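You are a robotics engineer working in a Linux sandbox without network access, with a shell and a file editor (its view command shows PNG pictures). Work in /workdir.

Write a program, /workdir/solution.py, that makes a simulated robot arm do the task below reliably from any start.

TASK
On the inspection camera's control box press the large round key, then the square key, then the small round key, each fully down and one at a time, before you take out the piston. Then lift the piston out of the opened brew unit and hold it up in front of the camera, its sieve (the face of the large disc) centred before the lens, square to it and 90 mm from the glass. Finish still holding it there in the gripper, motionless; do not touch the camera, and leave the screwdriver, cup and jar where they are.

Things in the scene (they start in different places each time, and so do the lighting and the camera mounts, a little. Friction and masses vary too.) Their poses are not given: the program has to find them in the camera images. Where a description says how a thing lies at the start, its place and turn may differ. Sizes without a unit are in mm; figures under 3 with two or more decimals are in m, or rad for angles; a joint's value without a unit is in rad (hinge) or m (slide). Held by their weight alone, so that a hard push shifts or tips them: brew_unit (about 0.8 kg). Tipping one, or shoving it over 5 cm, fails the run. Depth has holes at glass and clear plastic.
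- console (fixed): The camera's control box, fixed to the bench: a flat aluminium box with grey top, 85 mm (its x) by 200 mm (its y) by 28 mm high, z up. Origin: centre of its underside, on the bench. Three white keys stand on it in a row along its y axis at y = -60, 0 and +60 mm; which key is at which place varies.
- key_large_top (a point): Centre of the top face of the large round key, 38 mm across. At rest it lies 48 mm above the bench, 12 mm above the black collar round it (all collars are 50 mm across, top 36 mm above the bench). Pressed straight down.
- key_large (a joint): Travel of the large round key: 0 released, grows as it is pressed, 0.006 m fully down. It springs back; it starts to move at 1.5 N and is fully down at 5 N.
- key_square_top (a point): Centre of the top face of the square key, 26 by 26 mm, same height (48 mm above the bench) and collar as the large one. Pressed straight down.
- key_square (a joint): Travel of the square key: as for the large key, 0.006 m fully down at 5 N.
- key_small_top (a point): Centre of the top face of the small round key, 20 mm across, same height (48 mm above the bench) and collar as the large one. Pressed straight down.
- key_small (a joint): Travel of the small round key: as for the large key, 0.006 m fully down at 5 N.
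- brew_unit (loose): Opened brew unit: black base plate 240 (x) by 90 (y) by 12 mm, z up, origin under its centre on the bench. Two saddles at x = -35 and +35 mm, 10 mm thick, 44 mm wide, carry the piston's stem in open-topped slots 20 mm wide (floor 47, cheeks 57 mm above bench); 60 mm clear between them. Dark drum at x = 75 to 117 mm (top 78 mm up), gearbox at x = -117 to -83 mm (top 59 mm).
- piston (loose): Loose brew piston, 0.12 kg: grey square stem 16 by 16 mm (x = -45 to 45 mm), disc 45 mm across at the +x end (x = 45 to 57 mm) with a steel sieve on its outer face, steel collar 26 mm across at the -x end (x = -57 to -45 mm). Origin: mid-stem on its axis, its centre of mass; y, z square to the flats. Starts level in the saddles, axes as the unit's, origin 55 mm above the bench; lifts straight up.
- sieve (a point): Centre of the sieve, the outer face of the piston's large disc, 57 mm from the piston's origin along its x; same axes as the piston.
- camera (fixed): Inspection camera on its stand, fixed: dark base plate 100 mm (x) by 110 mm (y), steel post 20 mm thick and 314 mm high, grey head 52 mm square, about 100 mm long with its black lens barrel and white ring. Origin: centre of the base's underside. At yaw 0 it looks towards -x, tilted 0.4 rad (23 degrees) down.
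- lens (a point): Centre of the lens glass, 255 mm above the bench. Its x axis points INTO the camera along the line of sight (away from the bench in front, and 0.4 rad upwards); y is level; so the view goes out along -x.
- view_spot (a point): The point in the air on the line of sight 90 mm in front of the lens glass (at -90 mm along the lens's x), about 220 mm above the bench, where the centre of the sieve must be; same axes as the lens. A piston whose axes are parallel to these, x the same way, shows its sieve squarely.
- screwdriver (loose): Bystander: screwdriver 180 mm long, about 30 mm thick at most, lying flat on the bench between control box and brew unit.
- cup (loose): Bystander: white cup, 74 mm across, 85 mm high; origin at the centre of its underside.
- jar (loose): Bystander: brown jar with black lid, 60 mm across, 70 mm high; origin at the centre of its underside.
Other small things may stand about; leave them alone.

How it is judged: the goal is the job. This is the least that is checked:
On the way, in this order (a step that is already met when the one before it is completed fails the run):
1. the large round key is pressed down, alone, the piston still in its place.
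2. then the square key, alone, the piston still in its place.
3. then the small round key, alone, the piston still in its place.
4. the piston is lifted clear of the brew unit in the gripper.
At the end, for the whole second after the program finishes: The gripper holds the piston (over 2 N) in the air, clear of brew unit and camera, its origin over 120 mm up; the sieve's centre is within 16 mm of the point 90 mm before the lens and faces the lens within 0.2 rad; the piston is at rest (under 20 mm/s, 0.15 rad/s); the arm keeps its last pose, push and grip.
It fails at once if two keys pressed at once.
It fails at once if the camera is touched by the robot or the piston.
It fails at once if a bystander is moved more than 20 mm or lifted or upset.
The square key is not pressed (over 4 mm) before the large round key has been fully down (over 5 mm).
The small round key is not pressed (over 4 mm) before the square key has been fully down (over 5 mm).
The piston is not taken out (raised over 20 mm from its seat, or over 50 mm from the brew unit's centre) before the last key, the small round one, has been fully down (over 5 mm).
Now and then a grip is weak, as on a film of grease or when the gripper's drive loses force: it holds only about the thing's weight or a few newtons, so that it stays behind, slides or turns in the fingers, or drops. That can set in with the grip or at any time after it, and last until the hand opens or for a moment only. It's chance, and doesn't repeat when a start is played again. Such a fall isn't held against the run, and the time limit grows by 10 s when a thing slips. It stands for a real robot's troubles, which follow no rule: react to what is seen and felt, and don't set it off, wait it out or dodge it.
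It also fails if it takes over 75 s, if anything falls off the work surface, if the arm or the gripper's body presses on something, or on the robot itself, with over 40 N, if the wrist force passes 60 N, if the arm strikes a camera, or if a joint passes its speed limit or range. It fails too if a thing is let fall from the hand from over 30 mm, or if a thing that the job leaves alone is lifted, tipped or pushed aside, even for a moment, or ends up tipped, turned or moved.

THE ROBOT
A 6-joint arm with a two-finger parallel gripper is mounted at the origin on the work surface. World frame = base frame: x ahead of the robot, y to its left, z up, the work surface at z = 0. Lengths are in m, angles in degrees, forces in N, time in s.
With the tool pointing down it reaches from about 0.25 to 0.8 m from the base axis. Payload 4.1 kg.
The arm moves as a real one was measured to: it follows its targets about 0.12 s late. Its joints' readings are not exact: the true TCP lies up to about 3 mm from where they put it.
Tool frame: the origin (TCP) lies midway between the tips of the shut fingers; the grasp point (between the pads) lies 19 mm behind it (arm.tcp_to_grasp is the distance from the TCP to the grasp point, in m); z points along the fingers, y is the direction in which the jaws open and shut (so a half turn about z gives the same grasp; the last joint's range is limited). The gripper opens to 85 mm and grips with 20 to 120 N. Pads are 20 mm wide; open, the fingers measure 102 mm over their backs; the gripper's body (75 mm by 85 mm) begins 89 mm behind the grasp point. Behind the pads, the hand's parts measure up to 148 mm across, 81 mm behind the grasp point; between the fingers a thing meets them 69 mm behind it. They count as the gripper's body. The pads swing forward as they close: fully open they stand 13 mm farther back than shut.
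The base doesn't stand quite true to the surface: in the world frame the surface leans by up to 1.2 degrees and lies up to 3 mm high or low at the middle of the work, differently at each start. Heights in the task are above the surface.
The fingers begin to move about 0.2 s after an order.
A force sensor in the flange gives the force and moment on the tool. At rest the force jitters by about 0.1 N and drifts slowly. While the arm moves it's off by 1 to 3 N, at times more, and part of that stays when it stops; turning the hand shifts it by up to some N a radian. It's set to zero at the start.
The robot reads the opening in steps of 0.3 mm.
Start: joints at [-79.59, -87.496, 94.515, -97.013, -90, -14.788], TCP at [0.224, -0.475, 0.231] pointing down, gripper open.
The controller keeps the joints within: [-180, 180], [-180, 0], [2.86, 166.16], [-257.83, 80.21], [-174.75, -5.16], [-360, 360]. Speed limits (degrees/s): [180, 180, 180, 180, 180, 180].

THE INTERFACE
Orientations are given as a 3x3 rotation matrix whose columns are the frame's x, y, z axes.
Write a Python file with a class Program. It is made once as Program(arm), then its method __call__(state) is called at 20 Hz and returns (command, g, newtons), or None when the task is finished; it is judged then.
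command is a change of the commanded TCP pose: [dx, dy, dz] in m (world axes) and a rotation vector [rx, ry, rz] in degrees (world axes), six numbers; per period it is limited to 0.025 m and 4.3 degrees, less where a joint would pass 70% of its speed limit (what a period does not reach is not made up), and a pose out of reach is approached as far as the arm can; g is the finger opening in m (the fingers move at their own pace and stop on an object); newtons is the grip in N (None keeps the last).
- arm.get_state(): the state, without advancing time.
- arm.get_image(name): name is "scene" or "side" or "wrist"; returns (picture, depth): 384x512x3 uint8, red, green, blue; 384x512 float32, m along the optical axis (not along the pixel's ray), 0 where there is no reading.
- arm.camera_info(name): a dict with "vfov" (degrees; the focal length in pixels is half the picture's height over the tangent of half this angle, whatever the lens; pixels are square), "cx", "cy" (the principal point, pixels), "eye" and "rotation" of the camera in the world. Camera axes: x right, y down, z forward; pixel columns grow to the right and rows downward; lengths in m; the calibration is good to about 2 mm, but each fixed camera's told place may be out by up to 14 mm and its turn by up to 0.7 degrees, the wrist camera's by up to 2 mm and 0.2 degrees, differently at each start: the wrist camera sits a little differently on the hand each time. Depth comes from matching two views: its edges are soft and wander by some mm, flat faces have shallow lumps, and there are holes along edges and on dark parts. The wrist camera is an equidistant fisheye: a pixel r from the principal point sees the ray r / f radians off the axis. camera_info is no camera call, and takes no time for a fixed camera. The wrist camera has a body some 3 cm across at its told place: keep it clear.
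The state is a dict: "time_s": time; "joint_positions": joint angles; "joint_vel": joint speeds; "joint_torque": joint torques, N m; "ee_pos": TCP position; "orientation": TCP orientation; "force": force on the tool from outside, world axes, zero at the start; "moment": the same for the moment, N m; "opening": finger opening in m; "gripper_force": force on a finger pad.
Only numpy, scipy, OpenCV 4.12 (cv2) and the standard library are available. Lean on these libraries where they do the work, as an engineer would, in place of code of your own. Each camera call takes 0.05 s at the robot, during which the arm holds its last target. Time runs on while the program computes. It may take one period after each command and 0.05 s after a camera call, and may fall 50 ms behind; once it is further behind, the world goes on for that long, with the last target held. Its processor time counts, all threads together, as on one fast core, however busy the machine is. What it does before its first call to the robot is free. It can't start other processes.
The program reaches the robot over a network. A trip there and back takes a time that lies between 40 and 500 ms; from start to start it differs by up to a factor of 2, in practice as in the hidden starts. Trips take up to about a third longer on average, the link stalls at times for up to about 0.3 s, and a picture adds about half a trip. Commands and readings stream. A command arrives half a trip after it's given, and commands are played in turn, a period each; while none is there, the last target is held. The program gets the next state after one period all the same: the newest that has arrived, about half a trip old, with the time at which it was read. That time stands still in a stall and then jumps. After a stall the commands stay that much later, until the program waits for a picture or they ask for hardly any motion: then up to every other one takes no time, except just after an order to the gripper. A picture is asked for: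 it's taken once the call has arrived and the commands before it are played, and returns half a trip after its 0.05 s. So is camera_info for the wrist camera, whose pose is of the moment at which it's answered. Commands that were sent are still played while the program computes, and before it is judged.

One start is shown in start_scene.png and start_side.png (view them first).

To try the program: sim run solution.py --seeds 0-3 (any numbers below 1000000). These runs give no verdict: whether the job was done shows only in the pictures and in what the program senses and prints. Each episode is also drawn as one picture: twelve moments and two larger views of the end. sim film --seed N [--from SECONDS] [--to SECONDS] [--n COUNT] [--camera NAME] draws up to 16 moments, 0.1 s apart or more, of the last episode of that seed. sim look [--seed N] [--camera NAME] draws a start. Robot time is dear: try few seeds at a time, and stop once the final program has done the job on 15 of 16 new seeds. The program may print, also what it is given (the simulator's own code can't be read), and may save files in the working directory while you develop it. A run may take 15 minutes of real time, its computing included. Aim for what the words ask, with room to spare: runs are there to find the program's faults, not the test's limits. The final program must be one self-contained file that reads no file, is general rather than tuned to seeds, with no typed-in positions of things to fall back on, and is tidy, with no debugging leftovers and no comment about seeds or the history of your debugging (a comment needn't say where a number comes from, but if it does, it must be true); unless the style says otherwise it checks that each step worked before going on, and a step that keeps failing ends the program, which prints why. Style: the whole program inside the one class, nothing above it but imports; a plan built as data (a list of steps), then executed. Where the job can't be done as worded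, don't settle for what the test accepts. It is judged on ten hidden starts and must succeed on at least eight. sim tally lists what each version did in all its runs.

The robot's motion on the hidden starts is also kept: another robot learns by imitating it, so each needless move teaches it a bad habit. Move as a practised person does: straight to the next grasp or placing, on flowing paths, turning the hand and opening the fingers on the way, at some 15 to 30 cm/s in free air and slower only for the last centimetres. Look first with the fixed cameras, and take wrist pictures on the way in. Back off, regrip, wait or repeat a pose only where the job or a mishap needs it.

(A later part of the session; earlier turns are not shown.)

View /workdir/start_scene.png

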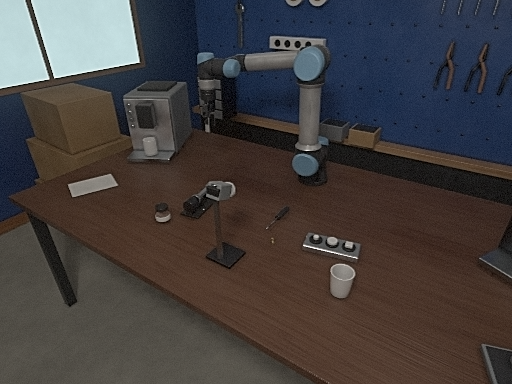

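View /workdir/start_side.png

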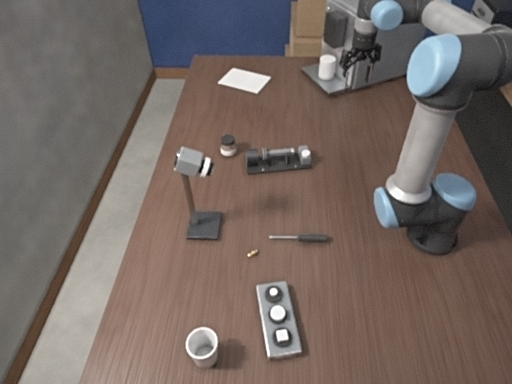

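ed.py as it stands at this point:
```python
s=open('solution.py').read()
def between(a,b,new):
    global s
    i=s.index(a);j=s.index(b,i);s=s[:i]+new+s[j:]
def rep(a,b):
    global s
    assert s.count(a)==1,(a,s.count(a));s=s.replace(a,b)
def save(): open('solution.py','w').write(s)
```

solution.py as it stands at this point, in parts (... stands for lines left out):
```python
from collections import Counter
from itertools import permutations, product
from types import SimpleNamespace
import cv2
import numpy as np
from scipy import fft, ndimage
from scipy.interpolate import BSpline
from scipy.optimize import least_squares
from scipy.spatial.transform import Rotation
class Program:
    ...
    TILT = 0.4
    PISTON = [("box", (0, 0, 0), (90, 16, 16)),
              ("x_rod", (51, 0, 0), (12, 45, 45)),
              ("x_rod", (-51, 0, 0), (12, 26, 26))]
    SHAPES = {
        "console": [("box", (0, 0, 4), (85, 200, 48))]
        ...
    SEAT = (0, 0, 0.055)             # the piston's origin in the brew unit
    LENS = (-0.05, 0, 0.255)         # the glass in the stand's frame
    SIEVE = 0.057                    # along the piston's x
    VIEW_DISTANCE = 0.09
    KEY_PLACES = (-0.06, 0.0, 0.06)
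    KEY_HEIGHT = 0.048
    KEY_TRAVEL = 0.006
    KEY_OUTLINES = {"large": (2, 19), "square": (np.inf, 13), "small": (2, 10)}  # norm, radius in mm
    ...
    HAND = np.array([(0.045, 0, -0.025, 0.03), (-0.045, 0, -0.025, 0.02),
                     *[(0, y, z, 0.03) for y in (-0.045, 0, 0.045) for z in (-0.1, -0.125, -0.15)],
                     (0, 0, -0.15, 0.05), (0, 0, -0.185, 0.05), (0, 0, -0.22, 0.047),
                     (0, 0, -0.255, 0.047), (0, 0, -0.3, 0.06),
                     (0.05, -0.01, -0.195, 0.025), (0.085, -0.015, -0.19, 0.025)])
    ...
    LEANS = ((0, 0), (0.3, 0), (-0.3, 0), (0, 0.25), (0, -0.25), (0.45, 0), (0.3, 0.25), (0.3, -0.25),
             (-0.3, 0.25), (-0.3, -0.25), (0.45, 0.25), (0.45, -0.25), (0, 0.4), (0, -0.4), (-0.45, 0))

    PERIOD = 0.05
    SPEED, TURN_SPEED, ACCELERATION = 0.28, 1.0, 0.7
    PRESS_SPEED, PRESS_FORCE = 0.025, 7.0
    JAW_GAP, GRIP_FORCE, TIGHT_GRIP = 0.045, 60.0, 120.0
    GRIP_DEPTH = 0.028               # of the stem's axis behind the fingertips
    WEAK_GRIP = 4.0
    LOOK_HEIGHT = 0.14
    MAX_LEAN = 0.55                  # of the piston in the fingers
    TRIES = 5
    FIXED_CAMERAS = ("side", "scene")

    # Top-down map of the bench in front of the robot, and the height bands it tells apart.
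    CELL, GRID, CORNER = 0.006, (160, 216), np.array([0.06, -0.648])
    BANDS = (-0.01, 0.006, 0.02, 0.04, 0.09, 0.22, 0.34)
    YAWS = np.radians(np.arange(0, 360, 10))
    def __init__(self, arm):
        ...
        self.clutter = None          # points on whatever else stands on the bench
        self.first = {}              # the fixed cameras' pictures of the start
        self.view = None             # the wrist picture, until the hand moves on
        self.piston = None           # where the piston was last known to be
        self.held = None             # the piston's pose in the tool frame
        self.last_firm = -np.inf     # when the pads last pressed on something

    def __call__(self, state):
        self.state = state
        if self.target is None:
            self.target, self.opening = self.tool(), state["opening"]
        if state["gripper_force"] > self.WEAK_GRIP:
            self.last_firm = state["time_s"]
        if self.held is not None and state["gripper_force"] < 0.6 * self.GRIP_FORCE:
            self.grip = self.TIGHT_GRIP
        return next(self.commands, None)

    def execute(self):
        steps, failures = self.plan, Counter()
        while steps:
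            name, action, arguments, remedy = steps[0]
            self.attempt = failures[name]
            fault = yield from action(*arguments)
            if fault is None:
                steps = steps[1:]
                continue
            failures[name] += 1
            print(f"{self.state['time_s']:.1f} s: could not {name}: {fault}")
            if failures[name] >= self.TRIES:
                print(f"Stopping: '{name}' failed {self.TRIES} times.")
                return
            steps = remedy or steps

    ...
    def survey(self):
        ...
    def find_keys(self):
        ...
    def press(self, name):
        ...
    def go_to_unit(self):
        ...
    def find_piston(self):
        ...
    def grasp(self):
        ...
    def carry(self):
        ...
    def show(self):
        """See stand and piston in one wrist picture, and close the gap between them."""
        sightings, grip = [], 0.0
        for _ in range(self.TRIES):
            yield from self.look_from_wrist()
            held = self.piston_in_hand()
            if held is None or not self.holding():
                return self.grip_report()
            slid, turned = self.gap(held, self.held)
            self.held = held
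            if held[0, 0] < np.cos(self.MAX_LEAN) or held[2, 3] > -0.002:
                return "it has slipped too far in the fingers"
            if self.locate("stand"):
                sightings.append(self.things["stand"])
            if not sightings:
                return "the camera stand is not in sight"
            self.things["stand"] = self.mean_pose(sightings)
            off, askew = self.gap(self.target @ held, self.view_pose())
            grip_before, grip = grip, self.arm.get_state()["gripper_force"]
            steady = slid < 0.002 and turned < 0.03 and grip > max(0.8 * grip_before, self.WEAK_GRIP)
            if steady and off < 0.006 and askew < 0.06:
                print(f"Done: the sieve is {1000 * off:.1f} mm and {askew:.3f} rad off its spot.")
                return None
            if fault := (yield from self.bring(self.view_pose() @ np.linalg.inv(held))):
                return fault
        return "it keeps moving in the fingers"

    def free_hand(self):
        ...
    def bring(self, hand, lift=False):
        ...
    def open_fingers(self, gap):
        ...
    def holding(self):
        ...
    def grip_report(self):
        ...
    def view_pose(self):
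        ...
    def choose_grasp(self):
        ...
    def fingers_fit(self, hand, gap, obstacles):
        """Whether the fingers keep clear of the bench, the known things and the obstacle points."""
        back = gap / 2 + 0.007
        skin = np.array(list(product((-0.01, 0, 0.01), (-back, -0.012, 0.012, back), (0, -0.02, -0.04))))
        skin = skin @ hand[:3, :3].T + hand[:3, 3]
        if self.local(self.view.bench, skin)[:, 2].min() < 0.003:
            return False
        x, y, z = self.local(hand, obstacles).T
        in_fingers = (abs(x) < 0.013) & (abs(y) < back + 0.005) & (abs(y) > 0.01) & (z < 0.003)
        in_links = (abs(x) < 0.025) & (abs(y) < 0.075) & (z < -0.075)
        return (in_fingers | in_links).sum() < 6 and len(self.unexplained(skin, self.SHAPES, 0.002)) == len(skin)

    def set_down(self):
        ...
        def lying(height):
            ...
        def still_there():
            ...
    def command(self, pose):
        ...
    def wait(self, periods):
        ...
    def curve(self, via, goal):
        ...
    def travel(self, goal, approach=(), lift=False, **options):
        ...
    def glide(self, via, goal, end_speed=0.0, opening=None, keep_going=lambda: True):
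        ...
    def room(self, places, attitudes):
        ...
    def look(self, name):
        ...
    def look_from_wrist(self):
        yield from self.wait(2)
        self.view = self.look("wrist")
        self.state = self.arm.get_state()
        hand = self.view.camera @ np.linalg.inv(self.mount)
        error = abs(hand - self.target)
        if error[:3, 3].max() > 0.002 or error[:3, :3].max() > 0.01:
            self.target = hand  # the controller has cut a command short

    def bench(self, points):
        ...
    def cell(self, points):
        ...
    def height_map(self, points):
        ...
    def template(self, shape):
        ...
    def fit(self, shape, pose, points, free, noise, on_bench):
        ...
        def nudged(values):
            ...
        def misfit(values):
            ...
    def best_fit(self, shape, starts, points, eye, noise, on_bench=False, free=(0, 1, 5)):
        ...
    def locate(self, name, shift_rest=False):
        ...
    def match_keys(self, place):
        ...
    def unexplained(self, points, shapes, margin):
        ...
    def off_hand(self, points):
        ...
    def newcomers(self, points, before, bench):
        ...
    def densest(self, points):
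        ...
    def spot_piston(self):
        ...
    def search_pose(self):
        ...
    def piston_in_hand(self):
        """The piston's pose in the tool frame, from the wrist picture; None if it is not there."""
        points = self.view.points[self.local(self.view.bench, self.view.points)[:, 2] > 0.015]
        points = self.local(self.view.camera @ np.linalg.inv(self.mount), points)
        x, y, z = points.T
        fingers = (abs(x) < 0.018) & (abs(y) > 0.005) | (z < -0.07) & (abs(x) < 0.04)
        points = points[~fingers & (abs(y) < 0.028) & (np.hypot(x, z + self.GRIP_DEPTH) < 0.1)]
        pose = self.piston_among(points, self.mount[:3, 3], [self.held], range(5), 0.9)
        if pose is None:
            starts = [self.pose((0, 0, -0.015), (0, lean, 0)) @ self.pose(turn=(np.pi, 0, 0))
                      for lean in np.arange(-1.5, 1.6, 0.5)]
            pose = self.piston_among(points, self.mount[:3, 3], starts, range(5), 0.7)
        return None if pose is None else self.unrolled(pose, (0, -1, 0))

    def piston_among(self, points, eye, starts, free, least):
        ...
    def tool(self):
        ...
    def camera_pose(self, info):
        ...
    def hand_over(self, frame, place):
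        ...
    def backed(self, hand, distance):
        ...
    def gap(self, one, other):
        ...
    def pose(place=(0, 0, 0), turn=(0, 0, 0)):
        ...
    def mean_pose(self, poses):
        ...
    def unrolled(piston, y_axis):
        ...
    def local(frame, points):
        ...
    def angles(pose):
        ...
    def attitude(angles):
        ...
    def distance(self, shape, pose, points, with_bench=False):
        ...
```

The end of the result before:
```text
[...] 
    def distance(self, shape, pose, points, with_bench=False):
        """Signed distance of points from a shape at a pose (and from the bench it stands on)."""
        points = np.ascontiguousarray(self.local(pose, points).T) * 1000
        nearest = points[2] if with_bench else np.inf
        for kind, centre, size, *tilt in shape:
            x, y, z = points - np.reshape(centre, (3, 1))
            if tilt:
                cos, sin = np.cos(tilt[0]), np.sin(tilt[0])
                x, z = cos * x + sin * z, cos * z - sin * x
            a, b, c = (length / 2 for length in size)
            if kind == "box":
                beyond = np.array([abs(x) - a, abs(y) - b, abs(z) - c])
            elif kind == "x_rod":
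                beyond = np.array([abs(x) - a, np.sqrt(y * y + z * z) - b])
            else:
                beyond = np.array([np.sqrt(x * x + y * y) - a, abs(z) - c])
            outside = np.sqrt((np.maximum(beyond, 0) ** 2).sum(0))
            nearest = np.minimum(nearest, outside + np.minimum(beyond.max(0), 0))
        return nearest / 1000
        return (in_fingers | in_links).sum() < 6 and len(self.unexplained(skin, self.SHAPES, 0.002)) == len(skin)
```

```bash
cd /workdir; cat > e9.py <<'E'
from ed import *
import ed
between("    def __call__(self, state):","    def execute(self):",'''    def __call__(self, state):
        self.sense(state)
        if self.target is None:
            self.target, self.opening = self.tool(), state["opening"]
        return next(self.commands, None)

    def sense(self, state):
        """Take in a reading, and squeeze harder if the grip on the piston sags."""
        self.state = state
        if state["gripper_force"] > self.WEAK_GRIP:
            self.last_firm = state["time_s"]
        if self.held is not None and state["gripper_force"] < 0.6 * self.GRIP_FORCE:
            self.grip = self.TIGHT_GRIP

''')
rep("        self.state = self.arm.get_state()\n","        self.sense(self.arm.get_state())\n")
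rep("""            grip_before, grip = grip, self.arm.get_state()["gripper_force"]
""","""            self.sense(self.arm.get_state())
            grip_before, grip = grip, self.state["gripper_force"]
""")
rep("""        return (in_fingers | in_links).sum() < 6 and len(self.unexplained(skin, self.SHAPES, 0.002)) == len(skin)
""","""        clear = self.unexplained(skin, self.SHAPES, 0.002)
        return (in_fingers | in_links).sum() < 6 and len(clear) == len(skin)
""")
rep("""        return None if pose is None else self.unrolled(pose, (0, -1, 0))
""","""        pads = np.linspace((0, 0, 0), (0, 0, -0.05), 6)
        if pose is None or self.distance(self.PISTON, pose, pads).min() > 0.01:
            return None
        return self.unrolled(pose, (0, -1, 0))
""")
ed.s=ed.s.replace("self.gap(","self.offset(").replace("def gap(","def offset(")
rep("    WEAK_GRIP = 4.0\n","    WEAK_GRIP = 4.0                  # a pad force below this is no hold\n")
rep("    LOOK_HEIGHT = 0.14\n","    LOOK_HEIGHT = 0.14               # of the fingertips, for travel and wrist pictures\n")
save()
E
python3 e9.py; sed -n 292,560p solution.py; sim run solution.py --seeds 200-207
```

```text

    def show(self):
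        """See stand and piston in one wrist picture, and close the gap between them."""
        sightings, grip = [], 0.0
        for _ in range(self.TRIES):
            yield from self.look_from_wrist()
            held = self.piston_in_hand()
            if held is None or not self.holding():
                return self.grip_report()
            slid, turned = self.offset(held, self.held)
            self.held = held
            if held[0, 0] < np.cos(self.MAX_LEAN) or held[2, 3] > -0.002:
                return "it has slipped too far in the fingers"
            if self.locate("stand"):
                sightings.append(self.things["stand"])
            if not sightings:
                return "the camera stand is not in sight"
            self.things["stand"] = self.mean_pose(sightings)
            off, askew = self.offset(self.target @ held, self.view_pose())
            self.sense(self.arm.get_state())
            grip_before, grip = grip, self.state["gripper_force"]
            steady = slid < 0.002 and turned < 0.03 and grip > max(0.8 * grip_before, self.WEAK_GRIP)
            if steady and off < 0.006 and askew < 0.06:
                print(f"Done: the sieve is {1000 * off:.1f} mm and {askew:.3f} rad off its spot.")
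                return None
            if fault := (yield from self.bring(self.view_pose() @ np.linalg.inv(held))):
                return fault
        return "it keeps moving in the fingers"

    def free_hand(self):
        """After a slip: set the piston down if it is still in the fingers, and open them."""
        if self.held is not None and self.state["opening"] > 0.006:
            yield from self.look_from_wrist()
            held = self.piston_in_hand()
            if held is not None or self.holding():
                self.held = self.held if held is None else held
                if not (yield from self.set_down()):
                    return "the camera is in the way"
        self.held = self.view = None
        if not (yield from self.open_fingers(self.JAW_GAP)):
            return "the fingers do not open"
        if self.target[2, 3] < self.LOOK_HEIGHT - 0.04:
            yield from self.glide([], self.backed(self.target, self.LOOK_HEIGHT - self.target[2, 3]))

    # ------------------------------------------------------------------ grip

    def bring(self, hand, lift=False):
        """Travel with the piston, feeling the grip all the way; returns what went wrong."""
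        start = self.target
        if not (yield from self.travel(hand, lift=lift, keep_going=self.holding)):
            return "the camera is in the way" if self.target is start else self.grip_report()

    def open_fingers(self, gap):
        self.opening, self.grip = gap, self.GRIP_FORCE
        for _ in range(30):
            yield from self.wait(1)
            if self.state["opening"] > gap - 0.004:
                return True
        return False

    def holding(self):
        """The stem is between the pads, and they have not been slack for more than a moment."""
        return 0.006 < self.state["opening"] < 0.026 and self.state["time_s"] - self.last_firm < 0.5

    def grip_report(self):
        return (f"no firm hold (opening {1000 * self.state['opening']:.0f} mm, "
                f"grip {self.state['gripper_force']:.0f} N)")

    def view_pose(self):
        """The piston's pose that shows its sieve to the lens."""
        lens = self.things["stand"] @ self.pose(self.LENS, (0, -self.TILT, 0))
        return lens @ self.pose((-self.VIEW_DISTANCE - self.SIEVE, 0, 0))

    def choose_grasp(self):
        """The best free hand pose on the stem, and its jaw gap; (None, None) if none is free."""
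        bench = self.view.bench
        piston = self.unrolled(self.piston, np.cross(bench[:3, 2], self.piston[:3, 0]))
        points = self.off_hand(self.view.points)
        points = points[np.linalg.norm(points - piston[:3, 3], axis=1) < 0.12]
        points = points[self.local(bench, points)[:, 2] > 0.005]
        points = points[self.distance(self.PISTON, self.piston, points) > 0.005]
        for margin, (along, across), shift in product((0.025, 0.012), self.LEANS,
                                                      (0, -0.012, 0.012, -0.024, 0.024)):
            stem = piston @ self.pose((shift, 0, 0), (across, 0, 0)) @ self.pose(turn=(0, -along, 0))
            way = stem[:3, 3] + np.linspace(-0.02, 0.15, 10)[:, None] * stem[:3, 2]
            if self.room(way, self.hand_over(stem, (0, 0, 0))[None, :3, :3]).min() < margin:
                continue
            for depth, gap in product((self.GRIP_DEPTH, 0.02, 0.014, 0.012, 0.01, 0.007),
                                      (self.JAW_GAP, 0.032)):
                hand = self.hand_over(stem, (0, 0, -depth))
                if self.fingers_fit(hand, gap, points):
                    return hand, gap
        return None, None

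    def fingers_fit(self, hand, gap, obstacles):
        """Whether the fingers keep clear of the bench, the known things and the obstacle points."""
        back = gap / 2 + 0.007
        skin = np.array(list(product((-0.01, 0, 0.01), (-back, -0.012, 0.012, back), (0, -0.02, -0.04))))
        skin = skin @ hand[:3, :3].T + hand[:3, 3]
        if self.local(self.view.bench, skin)[:, 2].min() < 0.003:
            return False
        x, y, z = self.local(hand, obstacles).T
        in_fingers = (abs(x) < 0.013) & (abs(y) < back + 0.005) & (abs(y) > 0.01) & (z < 0.003)
        in_links = (abs(x) < 0.025) & (abs(y) < 0.075) & (z < -0.075)
        clear = self.unexplained(skin, self.SHAPES, 0.002)
        return (in_fingers | in_links).sum() < 6 and len(clear) == len(skin)

    def set_down(self):
        """Lay the piston on the nearest free part of the bench; False if the way is barred."""
        bench = self.things["unit"]
        cells = np.stack(np.indices(self.GRID), -1) * self.CELL + self.CORNER
        spots = np.c_[cells.reshape(-1, 2), np.full(cells.size // 2, 0.01)]
        seen = self.view.points[abs(self.local(self.view.bench, self.view.points)[:, 2] - 0.03) < 0.025]
        taken = self.height_map(np.vstack([self.clutter, seen])) > -1
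        taken &= ndimage.uniform_filter(np.float32(taken), 3) > 0.25
        for name, shape in self.SHAPES.items():
            taken |= self.distance(shape, self.things[name], spots).reshape(self.GRID) < 0.005
        reach = np.linalg.norm(cells, axis=-1)
        lens = (self.things["stand"] @ (*self.LENS, 1))[:2]
        cost = (np.linalg.norm(cells - self.target[:2, 3], axis=-1)
                + 20 * np.maximum(0.08 - ndimage.distance_transform_edt(~taken) * self.CELL, 0)
                + 20 * np.maximum(0.165 - np.linalg.norm(cells - lens, axis=-1), 0)
                + 20 * np.maximum(abs(reach - 0.54) - 0.12, 0))
        x, y, _ = self.local(bench, spots[cost.argmin()])
        yaw = self.angles(self.target)[0] - np.arctan2(bench[1, 0], bench[0, 0])
        place = bench @ self.pose((x, y, 0), (0, 0, yaw))

        def lying(height):
            """The hand with the piston level, and the lowest part of both at this height."""
            lean = np.clip(np.arctan2(self.held[2, 0], self.held[0, 0]), -0.7, 0.7)
            hand = self.hand_over(self.pose(turn=(0, -lean, 0)), (0, 0, 0))
            piston = hand @ self.held
            rims = [(piston @ (along, 0, 0, 1))[2] - radius * np.sqrt(max(1 - piston[2, 0] ** 2, 0))
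                    for along, radius in ((-0.057, 0.013), (0.045, 0.0225), (0.057, 0.0225))]
            hand[2, 3] = height - min(*rims, -0.012 * abs(np.sin(lean)))
            return place @ hand

        def still_there():
            return self.state["opening"] > 0.006

        if not (yield from self.travel(lying(0.08), [lying(0.13)], keep_going=still_there)):
            return not still_there()
        yield from self.look_from_wrist()
        held = self.piston_in_hand()
        self.held = self.held if held is None else held
        place[:3, 3] -= self.local(self.view.bench, place[:3, 3])[2] * place[:3, 2]
        if still_there():
            yield from self.glide([lying(0.04)], lying(0.015 if held is None else 0.004))
            self.piston = self.target @ self.held
        return True

    # ------------------------------------------------------------------ motion

    def command(self, pose):
        turn = Rotation.from_matrix(pose[:3, :3] @ self.target[:3, :3].T).as_rotvec(degrees=True)
        change = np.r_[pose[:3, 3] - self.target[:3, 3], turn]
        self.target = pose
        return change, self.opening, self.grip

    def wait(self, periods):
        for _ in range(periods):
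            yield self.command(self.target)

    def curve(self, via, goal):
        """Positions and hand angles along a path that rounds off the poses on the way."""
        corners = [np.r_[pose[:3, 3], self.angles(pose)] for pose in (self.target, *via, goal)]
        degree = min(2, len(corners) - 1)
        knots = np.pad(np.linspace(0, 1, len(corners) - degree + 1), degree, mode="edge")
        return np.hsplit(BSpline(knots, corners, degree)(np.linspace(0, 1, 200)), 2)

    def travel(self, goal, approach=(), lift=False, **options):
        """Glide to a pose: straight up first from down among things, and wide of the stand.

        Returns False if it did not get there.
        """
        leave, rise = [], max(self.LOOK_HEIGHT + 0.015 - self.target[2, 3], 0.06)
        if lift or rise > 0.06:
            leave = [self.backed(self.target, 0.2 * rise), self.backed(self.target, rise)]
        one, other = [self.target, *leave][-1], [*approach, goal][0]
        middle = self.pose((one[:3, 3] + other[:3, 3]) / 2)
        middle[:3, :3] = self.attitude((self.angles(one) + self.angles(other)) / 2)
        for bow in np.arange(0, 0.3, 0.04):
            wide = [self.pose(-bow * self.things["stand"][:3, 0]) @ middle] if bow else []
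            via = [*leave, *wide, *approach]
            places, angles = self.curve(via, goal)
            room = self.room(places, self.attitude(angles))
            ends = room[np.r_[:1 + 50 * bool(leave), -1 - 50 * bool(approach):0]].min()
            if room.min() > np.clip(ends - 0.006, 0.006, 0.03):
                return (yield from self.glide(via, goal, **options))
        return False

    def glide(self, via, goal, end_speed=0.0, opening=None, keep_going=lambda: True):
        """Follow a rounded path, slowing for its last centimetres.

        `opening` is ordered once under way. Brakes and returns False if `keep_going` fails.
        """
        self.view = None
        places, angles = self.curve(via, goal)
        legs = np.diff(places, axis=0)
        lengths = np.maximum(np.linalg.norm(legs, axis=1), 1e-7)
        turns = np.linalg.norm(np.diff(angles, axis=0), axis=1)
        steps = np.maximum(lengths, turns * self.SPEED / self.TURN_SPEED)
        run = np.r_[0, np.cumsum(steps)]
        left = run[-1] - run
        bend = np.linalg.norm(np.diff(legs / lengths[:, None], axis=0), axis=1) / steps[1:]
        limit = np.minimum(self.SPEED, 0.03 + 4.5 * left)
        limit[1:-1] = np.minimum(limit[1:-1], np.sqrt(self.ACCELERATION / (bend + 1e-6)))
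        limit[0], limit[-1] = 0.0, end_speed
        reachable = limit ** 2 + 2 * self.ACCELERATION * abs(run[:, None] - run)
        speed = np.sqrt(reachable.min(1))
        times = np.r_[0, np.cumsum(2 * steps / (speed[1:] + speed[:-1]))]
        tick = times[-1] / np.ceil(times[-1] / self.PERIOD)
        track = np.c_[places, angles, run].T
        now, pace, going = 0.0, 1.0, True
        while now < times[-1] - 1e-6 and pace > 0.1:
            now += pace * tick
            point = np.array([np.interp(now, times, row) for row in track])
            if opening is not None and point[6] > 0.05:
                self.opening = opening
            pose = self.pose(point[:3])
            pose[:3, :3] = self.attitude(point[3:6])
            yield self.command(pose)
            going = going and keep_going()
            pace -= 0.0 if going else 0.2
        return going

    def room(self, places, attitudes):
        """The hand's distance from the camera stand, for each of a row of poses."""
        balls = places[:, None] + self.HAND[:, :3] @ attitudes.transpose(0, 2, 1)
        distance = self.distance(self.SHAPES["stand"], self.things["stand"], balls.reshape(-1, 3))
        return (distance.reshape(len(places), -1) - self.HAND[:, 3]).min(1)

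    # ------------------------------------------------------------------ seeing

    def look(self, name):
        """Take a picture; return it with its 3D points and the bench plane that they show."""
        picture, depth = self.arm.get_image(name)
        info = self.arm.camera_info(name)
        focal = depth.shape[0] / 2 / np.tan(np.radians(info["vfov"]) / 2)
        stride = 2 if name == "wrist" else 1
        step = cv2.morphologyEx(depth, cv2.MORPH_GRADIENT, np.ones((3, 3), np.uint8))
        rows, columns = np.nonzero(((depth > 0) & (step < 0.035 * depth))[::stride, ::stride])
        rows, columns = rows * stride, columns * stride
        rays = np.c_[columns - info["cx"], rows - info["cy"]] / focal
        if name == "wrist":
            angle = np.linalg.norm(rays, axis=1, keepdims=True) + 1e-9
            rays *= np.tan(angle) / angle
        camera = self.camera_pose(info)
        points = np.c_[rays, np.ones(len(rays))] * depth[rows, columns, None]
        points = points @ camera[:3, :3].T + camera[:3, 3]
        cells = (points[:, :2] - self.CORNER) / self.CELL
        points = points[((cells > 0) & (cells < np.subtract(self.GRID, 1))).all(1)]
        return SimpleNamespace(picture=picture, camera=camera, focal=focal, points=points,
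                               centre=np.array([info["cx"], info["cy"]]), bench=self.bench(points))

    def look_from_wrist(self):
        yield from self.wait(2)
        self.view = self.look("wrist")
        self.sense(self.arm.get_state())
        hand = self.view.camera @ np.linalg.inv(self.mount)
        error = abs(hand - self.target)
        if error[:3, 3].max() > 0.002 or error[:3, :3].max() > 0.01:
            self.target = hand  # the controller has cut a command short

    def bench(self, points):
        """A frame in the bench's plane, under the robot's base."""
        low = points[abs(points[:, 2]) < 0.045][::5]
        terms = np.c_[low[:, :2], np.ones(len(low))]
        keep = abs(low[:, 2] - np.median(low[:, 2])) < 0.015
seed 200: ran (16.89 s, 0.29 s of it while the program computed)
  peaks (forces smoothed over 0.04 s; joint_speed as a share of its limit): {'wrist_N': 14.55, 'joint_speed': 0.29}
  printed:
    Done: the sieve is 0.6 mm and 0.006 rad off its spot.
seed 201: ran (17.69 s, 0.2 s of it while the program computed)
  peaks (forces smoothed over 0.04 s; joint_speed as a share of its limit): {'wrist_N': 18.58, 'joint_speed': 0.28}
  printed:
    Done: the sieve is 0.9 mm and 0.003 rad off its spot.
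seed 202: ran (18.67 s, 0.28 s of it while the program computed)
  peaks (forces smoothed over 0.04 s; joint_speed as a share of its limit): {'wrist_N': 19.6, 'joint_speed': 0.23}
  printed:
    Done: the sieve is 0.8 mm and 0.001 rad off its spot.
seed 203: ran (17.71 s, 0.34 s of it while the program computed)
  peaks (forces smoothed over 0.04 s; joint_speed as a share of its limit): {'wrist_N': 16.26, 'joint_speed': 0.2}
  printed:
    Done: the sieve is 2.1 mm and 0.009 rad off its spot.
seed 204: ran (18.37 s, 0.35 s of it while the program computed)
  peaks (forces smoothed over 0.04 s; joint_speed as a share of its limit): {'wrist_N': 14.34, 'joint_speed': 0.26}
  printed:
    Done: the sieve is 1.6 mm and 0.007 rad off its spot.
seed 205: ran (17.19 s, 0.29 s of it while the program computed)
  peaks (forces smoothed over 0.04 s; joint_speed as a share of its limit): {'wrist_N': 16.86, 'joint_speed': 0.21}
  printed:
    Done: the sieve is 0.8 mm and 0.002 rad off its spot.
seed 206: ran (17.18 s, 0.41 s of it while the program computed)
  peaks (forces smoothed over 0.04 s; joint_speed as a share of its limit): {'wrist_N': 19.07, 'joint_speed': 0.28}
  printed:
    Done: the sieve is 0.4 mm and 0.005 rad off its spot.
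seed 207: ran (20.13 s, 0.38 s of it while the program computed)
  peaks (forces smoothed over 0.04 s; joint_speed as a share of its limit): {'wrist_N': 17.42, 'joint_speed': 0.35}
  printed:
    13.6 s: could not carry it to the camera: no firm hold (opening 0 mm, grip 0 N)
    Done: the sieve is 1.2 mm and 0.009 rad off its spot.
seed 200 drawn, picture: /workdir/pics/film_63_200.png
seed 201 drawn, picture: /workdir/pics/film_63_201.png
seed 202 drawn, picture: /workdir/pics/film_63_202.png
seed 203 drawn, picture: /workdir/pics/film_63_203.png
seed 204 drawn, picture: /workdir/pics/film_63_204.png
seed 205 drawn, picture: /workdir/pics/film_63_205.png
seed 206 drawn, picture: /workdir/pics/film_63_206.png
seed 207 drawn, picture: /workdir/pics/film_63_207.png
8 run
```

```bash
cd /workdir; sim run solution.py --seeds 208-215; python3 - <<'E'
import glob,cv2,numpy as np
fs=sorted(glob.glob('pics/film_*_2[01][0-9].png'),key=lambda f:f[-7:])
ims=[]
for f in fs:
    i=cv2.imread(f)[675:];a=np.hstack([i[0:330,170:470],i[100:430,730:1030]]);cv2.putText(a,f[-7:-4],(5,320),0,.9,(0,255,255),2);ims.append(cv2.resize(a,None,fx=.83,fy=.83))
cv2.imwrite('pics/ends.png',np.vstack([np.hstack(ims[i:i+4]) for i in range(0,16,4)]))
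E
```

View /workdir/pics/ends.png

```text
seed 208: ran (17.22 s, 0.16 s of it while the program computed)
  peaks (forces smoothed over 0.04 s; joint_speed as a share of its limit): {'wrist_N': 19.42, 'joint_speed': 0.26}
  printed:
    Done: the sieve is 0.9 mm and 0.005 rad off its spot.
seed 209: ran (20.43 s, 0.36 s of it while the program computed)
  peaks (forces smoothed over 0.04 s; joint_speed as a share of its limit): {'wrist_N': 19.81, 'joint_speed': 0.33}
  printed:
    Done: the sieve is 2.0 mm and 0.011 rad off its spot.
seed 210: ran (20.81 s, 0.22 s of it while the program computed)
  peaks (forces smoothed over 0.04 s; joint_speed as a share of its limit): {'wrist_N': 18.88, 'joint_speed': 0.32}
  printed:
    Done: the sieve is 1.5 mm and 0.007 rad off its spot.
seed 211: ran (19.85 s, 0.27 s of it while the program computed)
  peaks (forces smoothed over 0.04 s; joint_speed as a share of its limit): {'wrist_N': 17.66, 'joint_speed': 0.2}
  printed:
    Done: the sieve is 1.0 mm and 0.002 rad off its spot.
seed 212: ran (19.55 s, 0.31 s of it while the program computed)
  peaks (forces smoothed over 0.04 s; joint_speed as a share of its limit): {'wrist_N': 19.83, 'joint_speed': 0.29}
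  printed:
    Done: the sieve is 1.0 mm and 0.003 rad off its spot.
seed 213: ran (19.32 s, 0.18 s of it while the program computed)
  peaks (forces smoothed over 0.04 s; joint_speed as a share of its limit): {'wrist_N': 16.14, 'joint_speed': 0.33}
  printed:
    Done: the sieve is 0.5 mm and 0.003 rad off its spot.
seed 214: ran (18.65 s, 0.19 s of it while the program computed)
  peaks (forces smoothed over 0.04 s; joint_speed as a share of its limit): {'wrist_N': 16.54, 'joint_speed': 0.34}
  printed:
    Done: the sieve is 0.6 mm and 0.006 rad off its spot.
seed 215: ran (17.47 s, 0.4 s of it while the program computed)
  peaks (forces smoothed over 0.04 s; joint_speed as a share of its limit): {'wrist_N': 11.9, 'joint_speed': 0.22}
  printed:
    Done: the sieve is 0.7 mm and 0.003 rad off its spot.
seed 208 drawn, picture: /workdir/pics/film_71_208.png
seed 209 drawn, picture: /workdir/pics/film_71_209.png
seed 210 drawn, picture: /workdir/pics/film_71_210.png
seed 211 drawn, picture: /workdir/pics/film_71_211.png
seed 212 drawn, picture: /workdir/pics/film_71_212.png
seed 213 drawn, picture: /workdir/pics/film_71_213.png
seed 214 drawn, picture: /workdir/pics/film_71_214.png
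seed 215 drawn, picture: /workdir/pics/film_71_215.png
8 run
```

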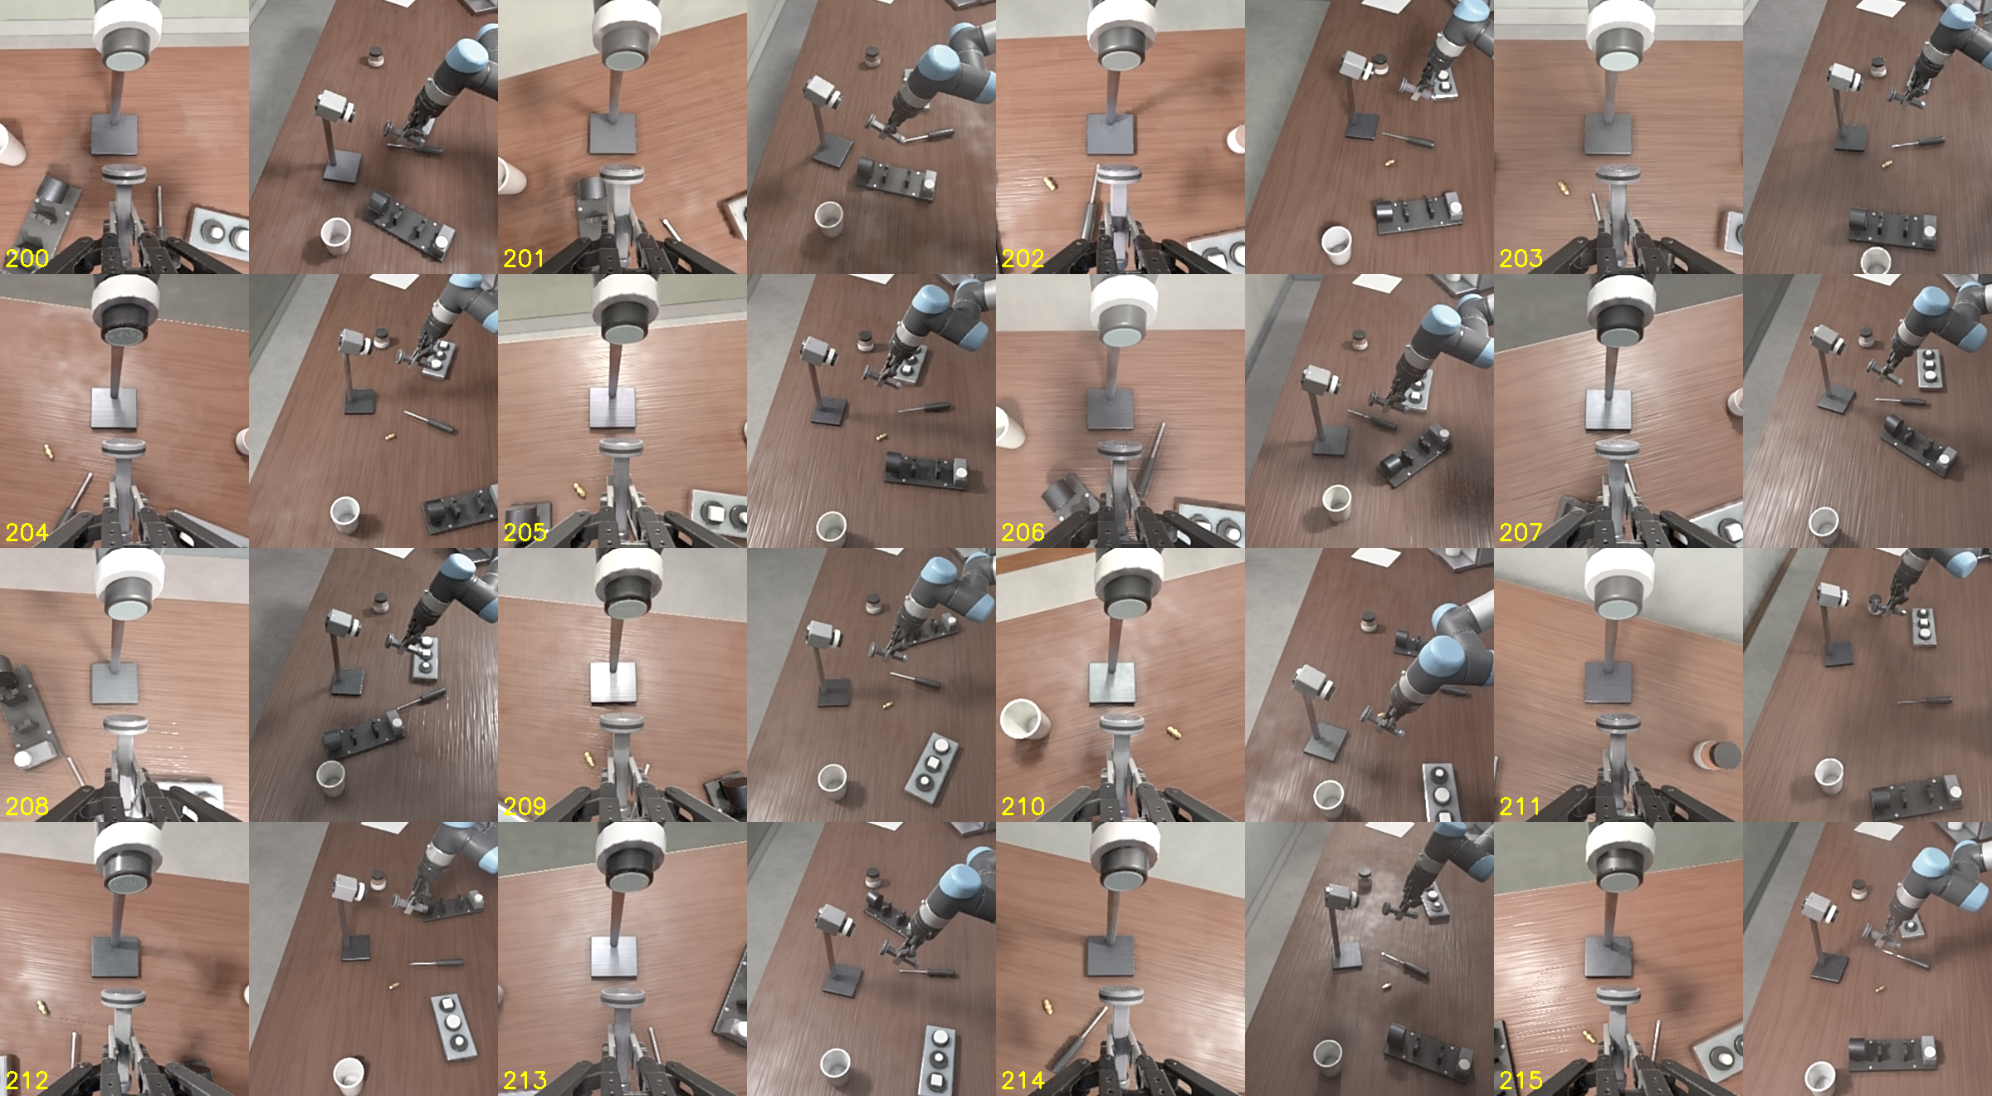

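```bash
cd /workdir; sim tally; sim film --seed 207 --from 12.4 --to 17 --n 12 --camera wrist; grep -n "open(\|pickle\|seed" solution.py
```

```text
version 1, grab.py: 6 runs, on seeds 0-5; peak wrist force 0 N, highest fall 0 mm, largest shift of a thing to be left alone 0 mm
version 2, survey.py: 1 runs, on seeds 2; peak wrist force 29 N, highest fall 0 mm, largest shift of a thing to be left alone 0 mm
version 3, grab.py: 14 runs, on seeds 10-23; peak wrist force 0 N, highest fall 0 mm, largest shift of a thing to be left alone 0 mm
version 4, dev.py: 4 runs, on seeds 0-3; peak wrist force 75 N, highest fall 0 mm, largest shift of a thing to be left alone 0 mm
version 5, dev.py: 4 runs, on seeds 3-6; peak wrist force 20 N, highest fall 0 mm, largest shift of a thing to be left alone 0 mm
version 6, devdrop.py: 4 runs, on seeds 30-33; peak wrist force 43 N, highest fall 136 mm, largest shift of a thing to be left alone 10 mm
version 7, devdrop.py: 4 runs, on seeds 33-36; peak wrist force 10 N, highest fall 0 mm, largest shift of a thing to be left alone 0 mm
version 8, devdrop.py: 4 runs, on seeds 37-40; peak wrist force 7 N, highest fall 114 mm, largest shift of a thing to be left alone 77 mm
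version 9, dev.py: 8 runs, on seeds 100-107; peak wrist force 21 N, highest fall 0 mm, largest shift of a thing to be left alone 0 mm
version 10, devdrop.py: 6 runs, on seeds 41-46; peak wrist force 9 N, highest fall 90 mm, largest shift of a thing to be left alone 0 mm
version 11, solution.py as it stands: 16 runs, on seeds 200-215; peak wrist force 20 N, highest fall 0 mm, largest shift of a thing to be left alone 0 mm
picture: /workdir/pics/part_2_207.png
```

View /workdir/pics/part_2_207.png

```bash
cd /workdir; sim film --seed 39 --from 12.6 --to 22 --n 16 --camera side; sim film --seed 38 --from 8.2 --to 15 --n 16 --camera side
```

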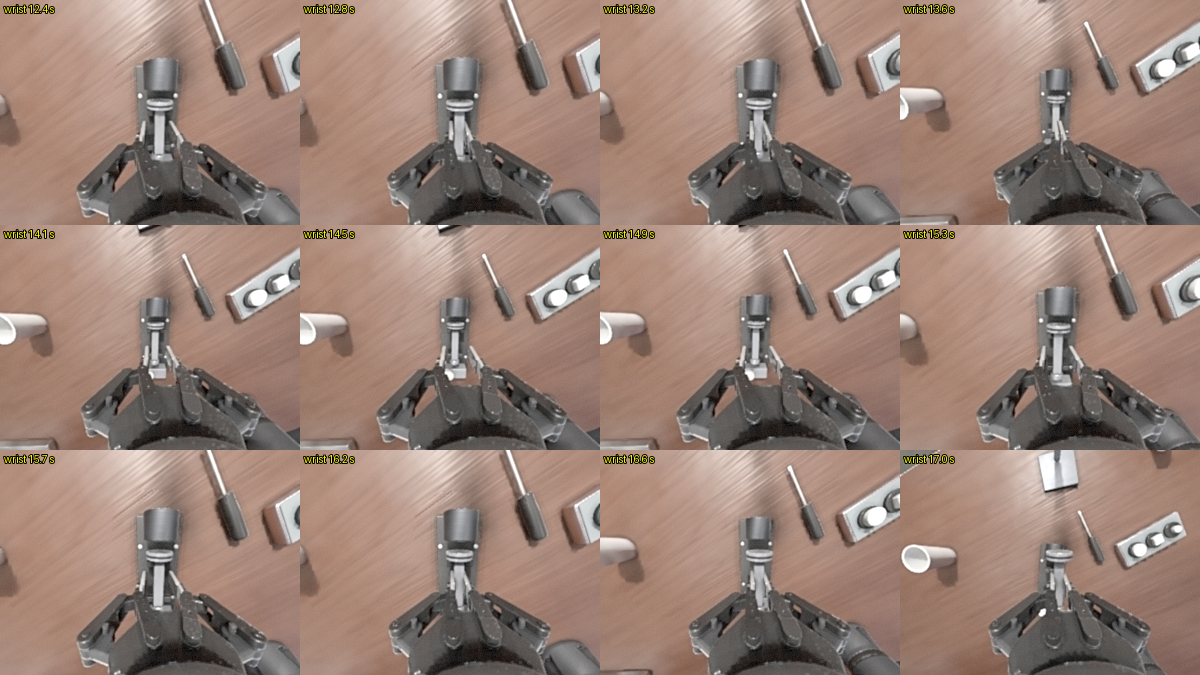

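```text
picture: /workdir/pics/part_3_39.png
picture: /workdir/pics/part_4_38.png
```

View /workdir/pics/part_3_39.png

View /workdir/pics/part_4_38.png

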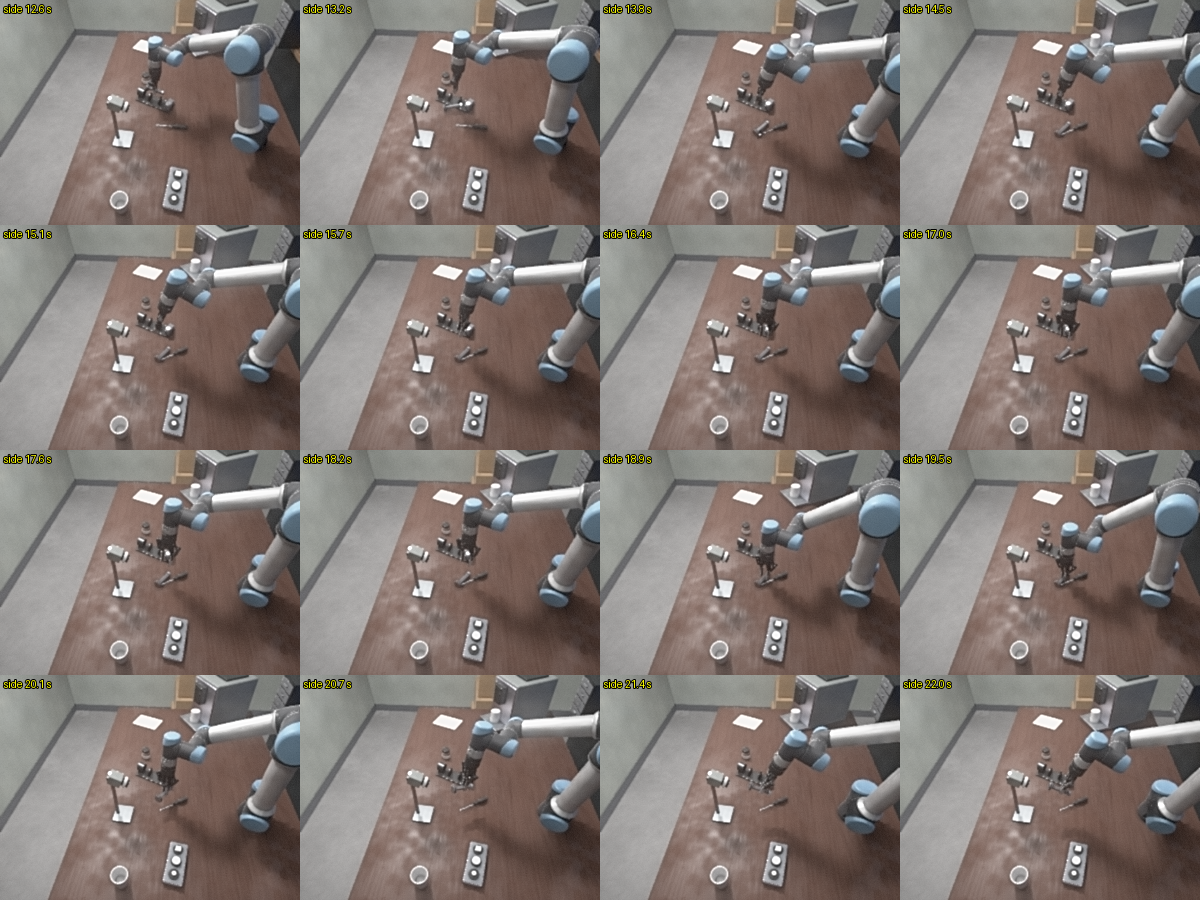

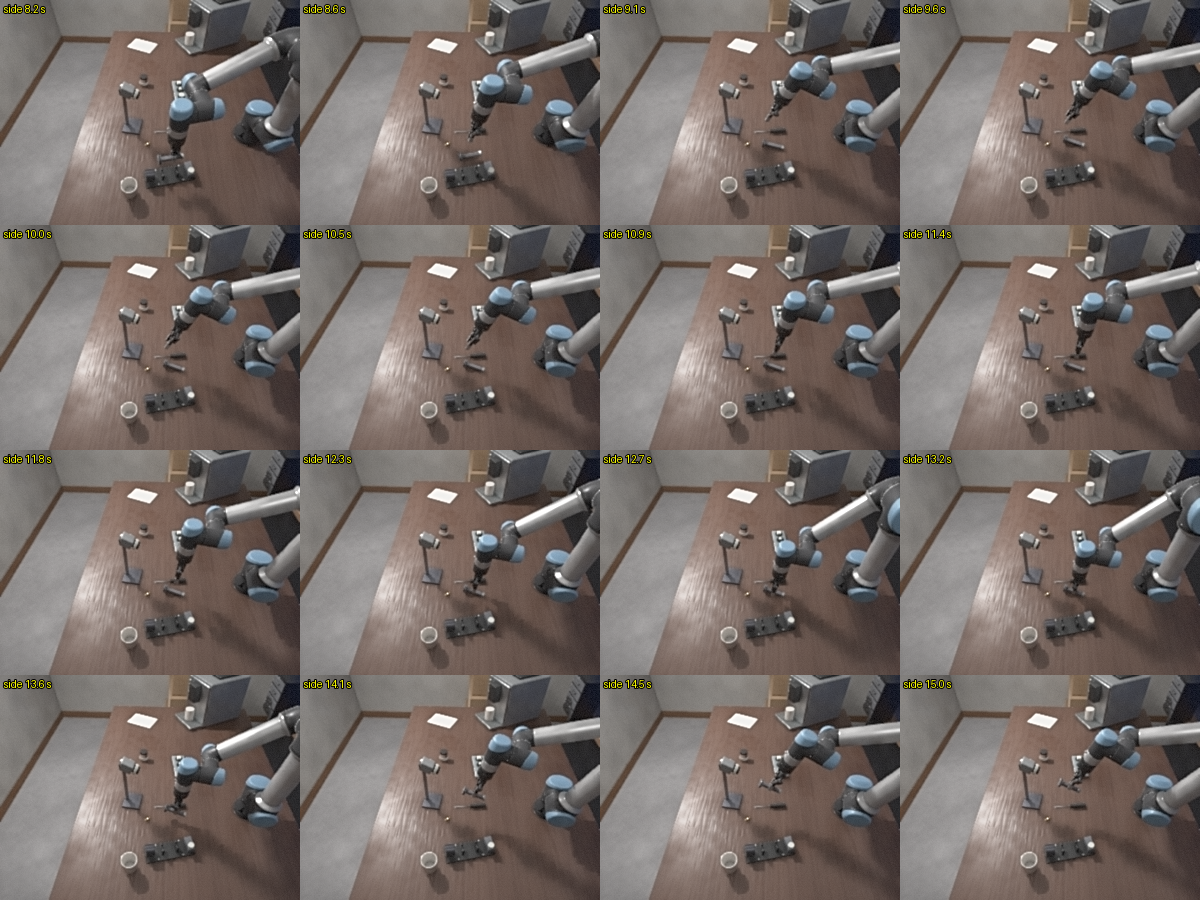

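```bash
cd /workdir; . ./mk.sh; cat > hook_set.txt <<'E'
        if s.step=='carry' and not hasattr(s,'tight'):
            s.tight=True; loc=s.locate
            def bad(n,**k):
                if n=='stand' and s.step=='show': del s.locate; print('     FORCED SET-DOWN'); return False
                return loc(n,**k)
            s.locate=bad
E
mk hook_set.txt x; sim run devdrop.py --seeds 47-48 | grep -v " key \|survey\|find_keys\|  grip"; sim tally | tail -2
```

```text
seed 47: ran (19.53 s, 0.47 s of it while the program computed)
  peaks (forces smoothed over 0.04 s; joint_speed as a share of its limit): {'wrist_N': 5.44, 'joint_speed': 0.25}
  printed:
    data/r_1799217956022861836.pkl
      [2.45] go_to_unit
      [4.69] find_piston
      [4.69] grasp
         piston [0.5093 0.1944 0.0533] [ 0.73  0.69 -0.01] held [ 0.     0.    -0.028] 0.0 0.045
      [6.47] carry
      [8.17] show
         in hand (array([  0.3,   0.6, -27.3]), array([ 1.   , -0.   ,  0.002]))
         FORCED SET-DOWN
    8.5 s: could not show the sieve: the camera stand is not in sight
      [8.52] free_hand
         in hand (array([  0.4,   0.6, -27.3]), array([ 1.   , -0.   ,  0.001]))
      [8.81] set_down
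         in hand (array([  0.3,   0.6, -27.3]), array([ 1.   , -0.   ,  0.002]))
      [12.62] find_piston
         piston [0.5089 0.0169 0.0182] [0.99 0.12 0.08] held [-0.    -0.    -0.012] -0.0 0.045
      [13.94] grasp
         piston [0.5084 0.0173 0.0174] [0.99 0.12 0.08] held [ 0.     0.    -0.012] 0.0 0.045
      [15.65] carry
      [16.89] show
         in hand (array([  0.1,   0.6, -11.5]), array([ 1.   , -0.   ,  0.007]))
         in hand (array([  0.3,   0.6, -11.4]), array([ 1.   , -0.   ,  0.004]))
    Done: the sieve is 1.2 mm and 0.010 rad off its spot.
    shares [0.89, 0.93, 0.98, 0.97, 1.0, 1.0, 1.0, 1.0, 1.0, 0.98, 1.0, 0.96, 0.98, 1.0, 0.94, 1.0, 1.0, 1.0, 1.0]
seed 48: ran (20.5 s, 0.46 s of it while the program computed)
  peaks (forces smoothed over 0.04 s; joint_speed as a share of its limit): {'wrist_N': 8.43, 'joint_speed': 0.25}
  printed:
    data/r_1799217956125870824.pkl
      [2.55] go_to_unit
      [5.44] find_piston
      [5.44] grasp
         piston [0.3704 0.2461 0.051 ] [ 0.98  0.19 -0.  ] held [-0.     0.    -0.028] 0.0 0.045
      [7.24] carry
      [9.49] show
         in hand (array([  1.3,  -0.6, -27.4]), array([ 1.   , -0.   , -0.002]))
         FORCED SET-DOWN
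    9.9 s: could not show the sieve: the camera stand is not in sight
      [9.88] free_hand
         in hand (array([  1.3,  -0.4, -27.4]), array([ 1.   , -0.   , -0.001]))
      [10.19] set_down
         in hand (array([  1.3,  -0.5, -27.4]), array([ 1., -0., -0.]))
      [13.86] find_piston
         piston [ 0.4794 -0.0894  0.0182] [ 0.99 -0.09  0.09] held [ 0.     0.    -0.012] 0.0 0.045
      [15.12] grasp
         piston [ 0.4791 -0.0894  0.0179] [ 0.99 -0.09  0.09] held [-0.     0.    -0.012] -0.0 0.045
      [16.68] carry
      [17.98] show
         in hand (array([  0.2,  -0.3, -11.6]), array([ 1.   , -0.   ,  0.003]))
         in hand (array([  0.1,  -0.3, -11.6]), array([ 1.   , -0.   ,  0.006]))
    Done: the sieve is 0.4 mm and 0.001 rad off its spot.
    shares [0.87, 0.94, 0.94, 0.96, 1.0, 1.0, 1.0, 1.0, 1.0, 0.97, 1.0, 1.0, 0.97, 1.0, 1.0, 1.0, 0.99, 1.0, 0.99]
seed 47 drawn, picture: /workdir/pics/film_73_47.png
seed 48 drawn, picture: /workdir/pics/film_73_48.png
2 run
version 11, solution.py as it stands: 16 runs, on seeds 200-215; peak wrist force 20 N, highest fall 0 mm, largest shift of a thing to be left alone 0 mm
version 12, devdrop.py: 2 runs, on seeds 47-48; peak wrist force 8 N, highest fall 4 mm, largest shift of a thing to be left alone 0 mm
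```

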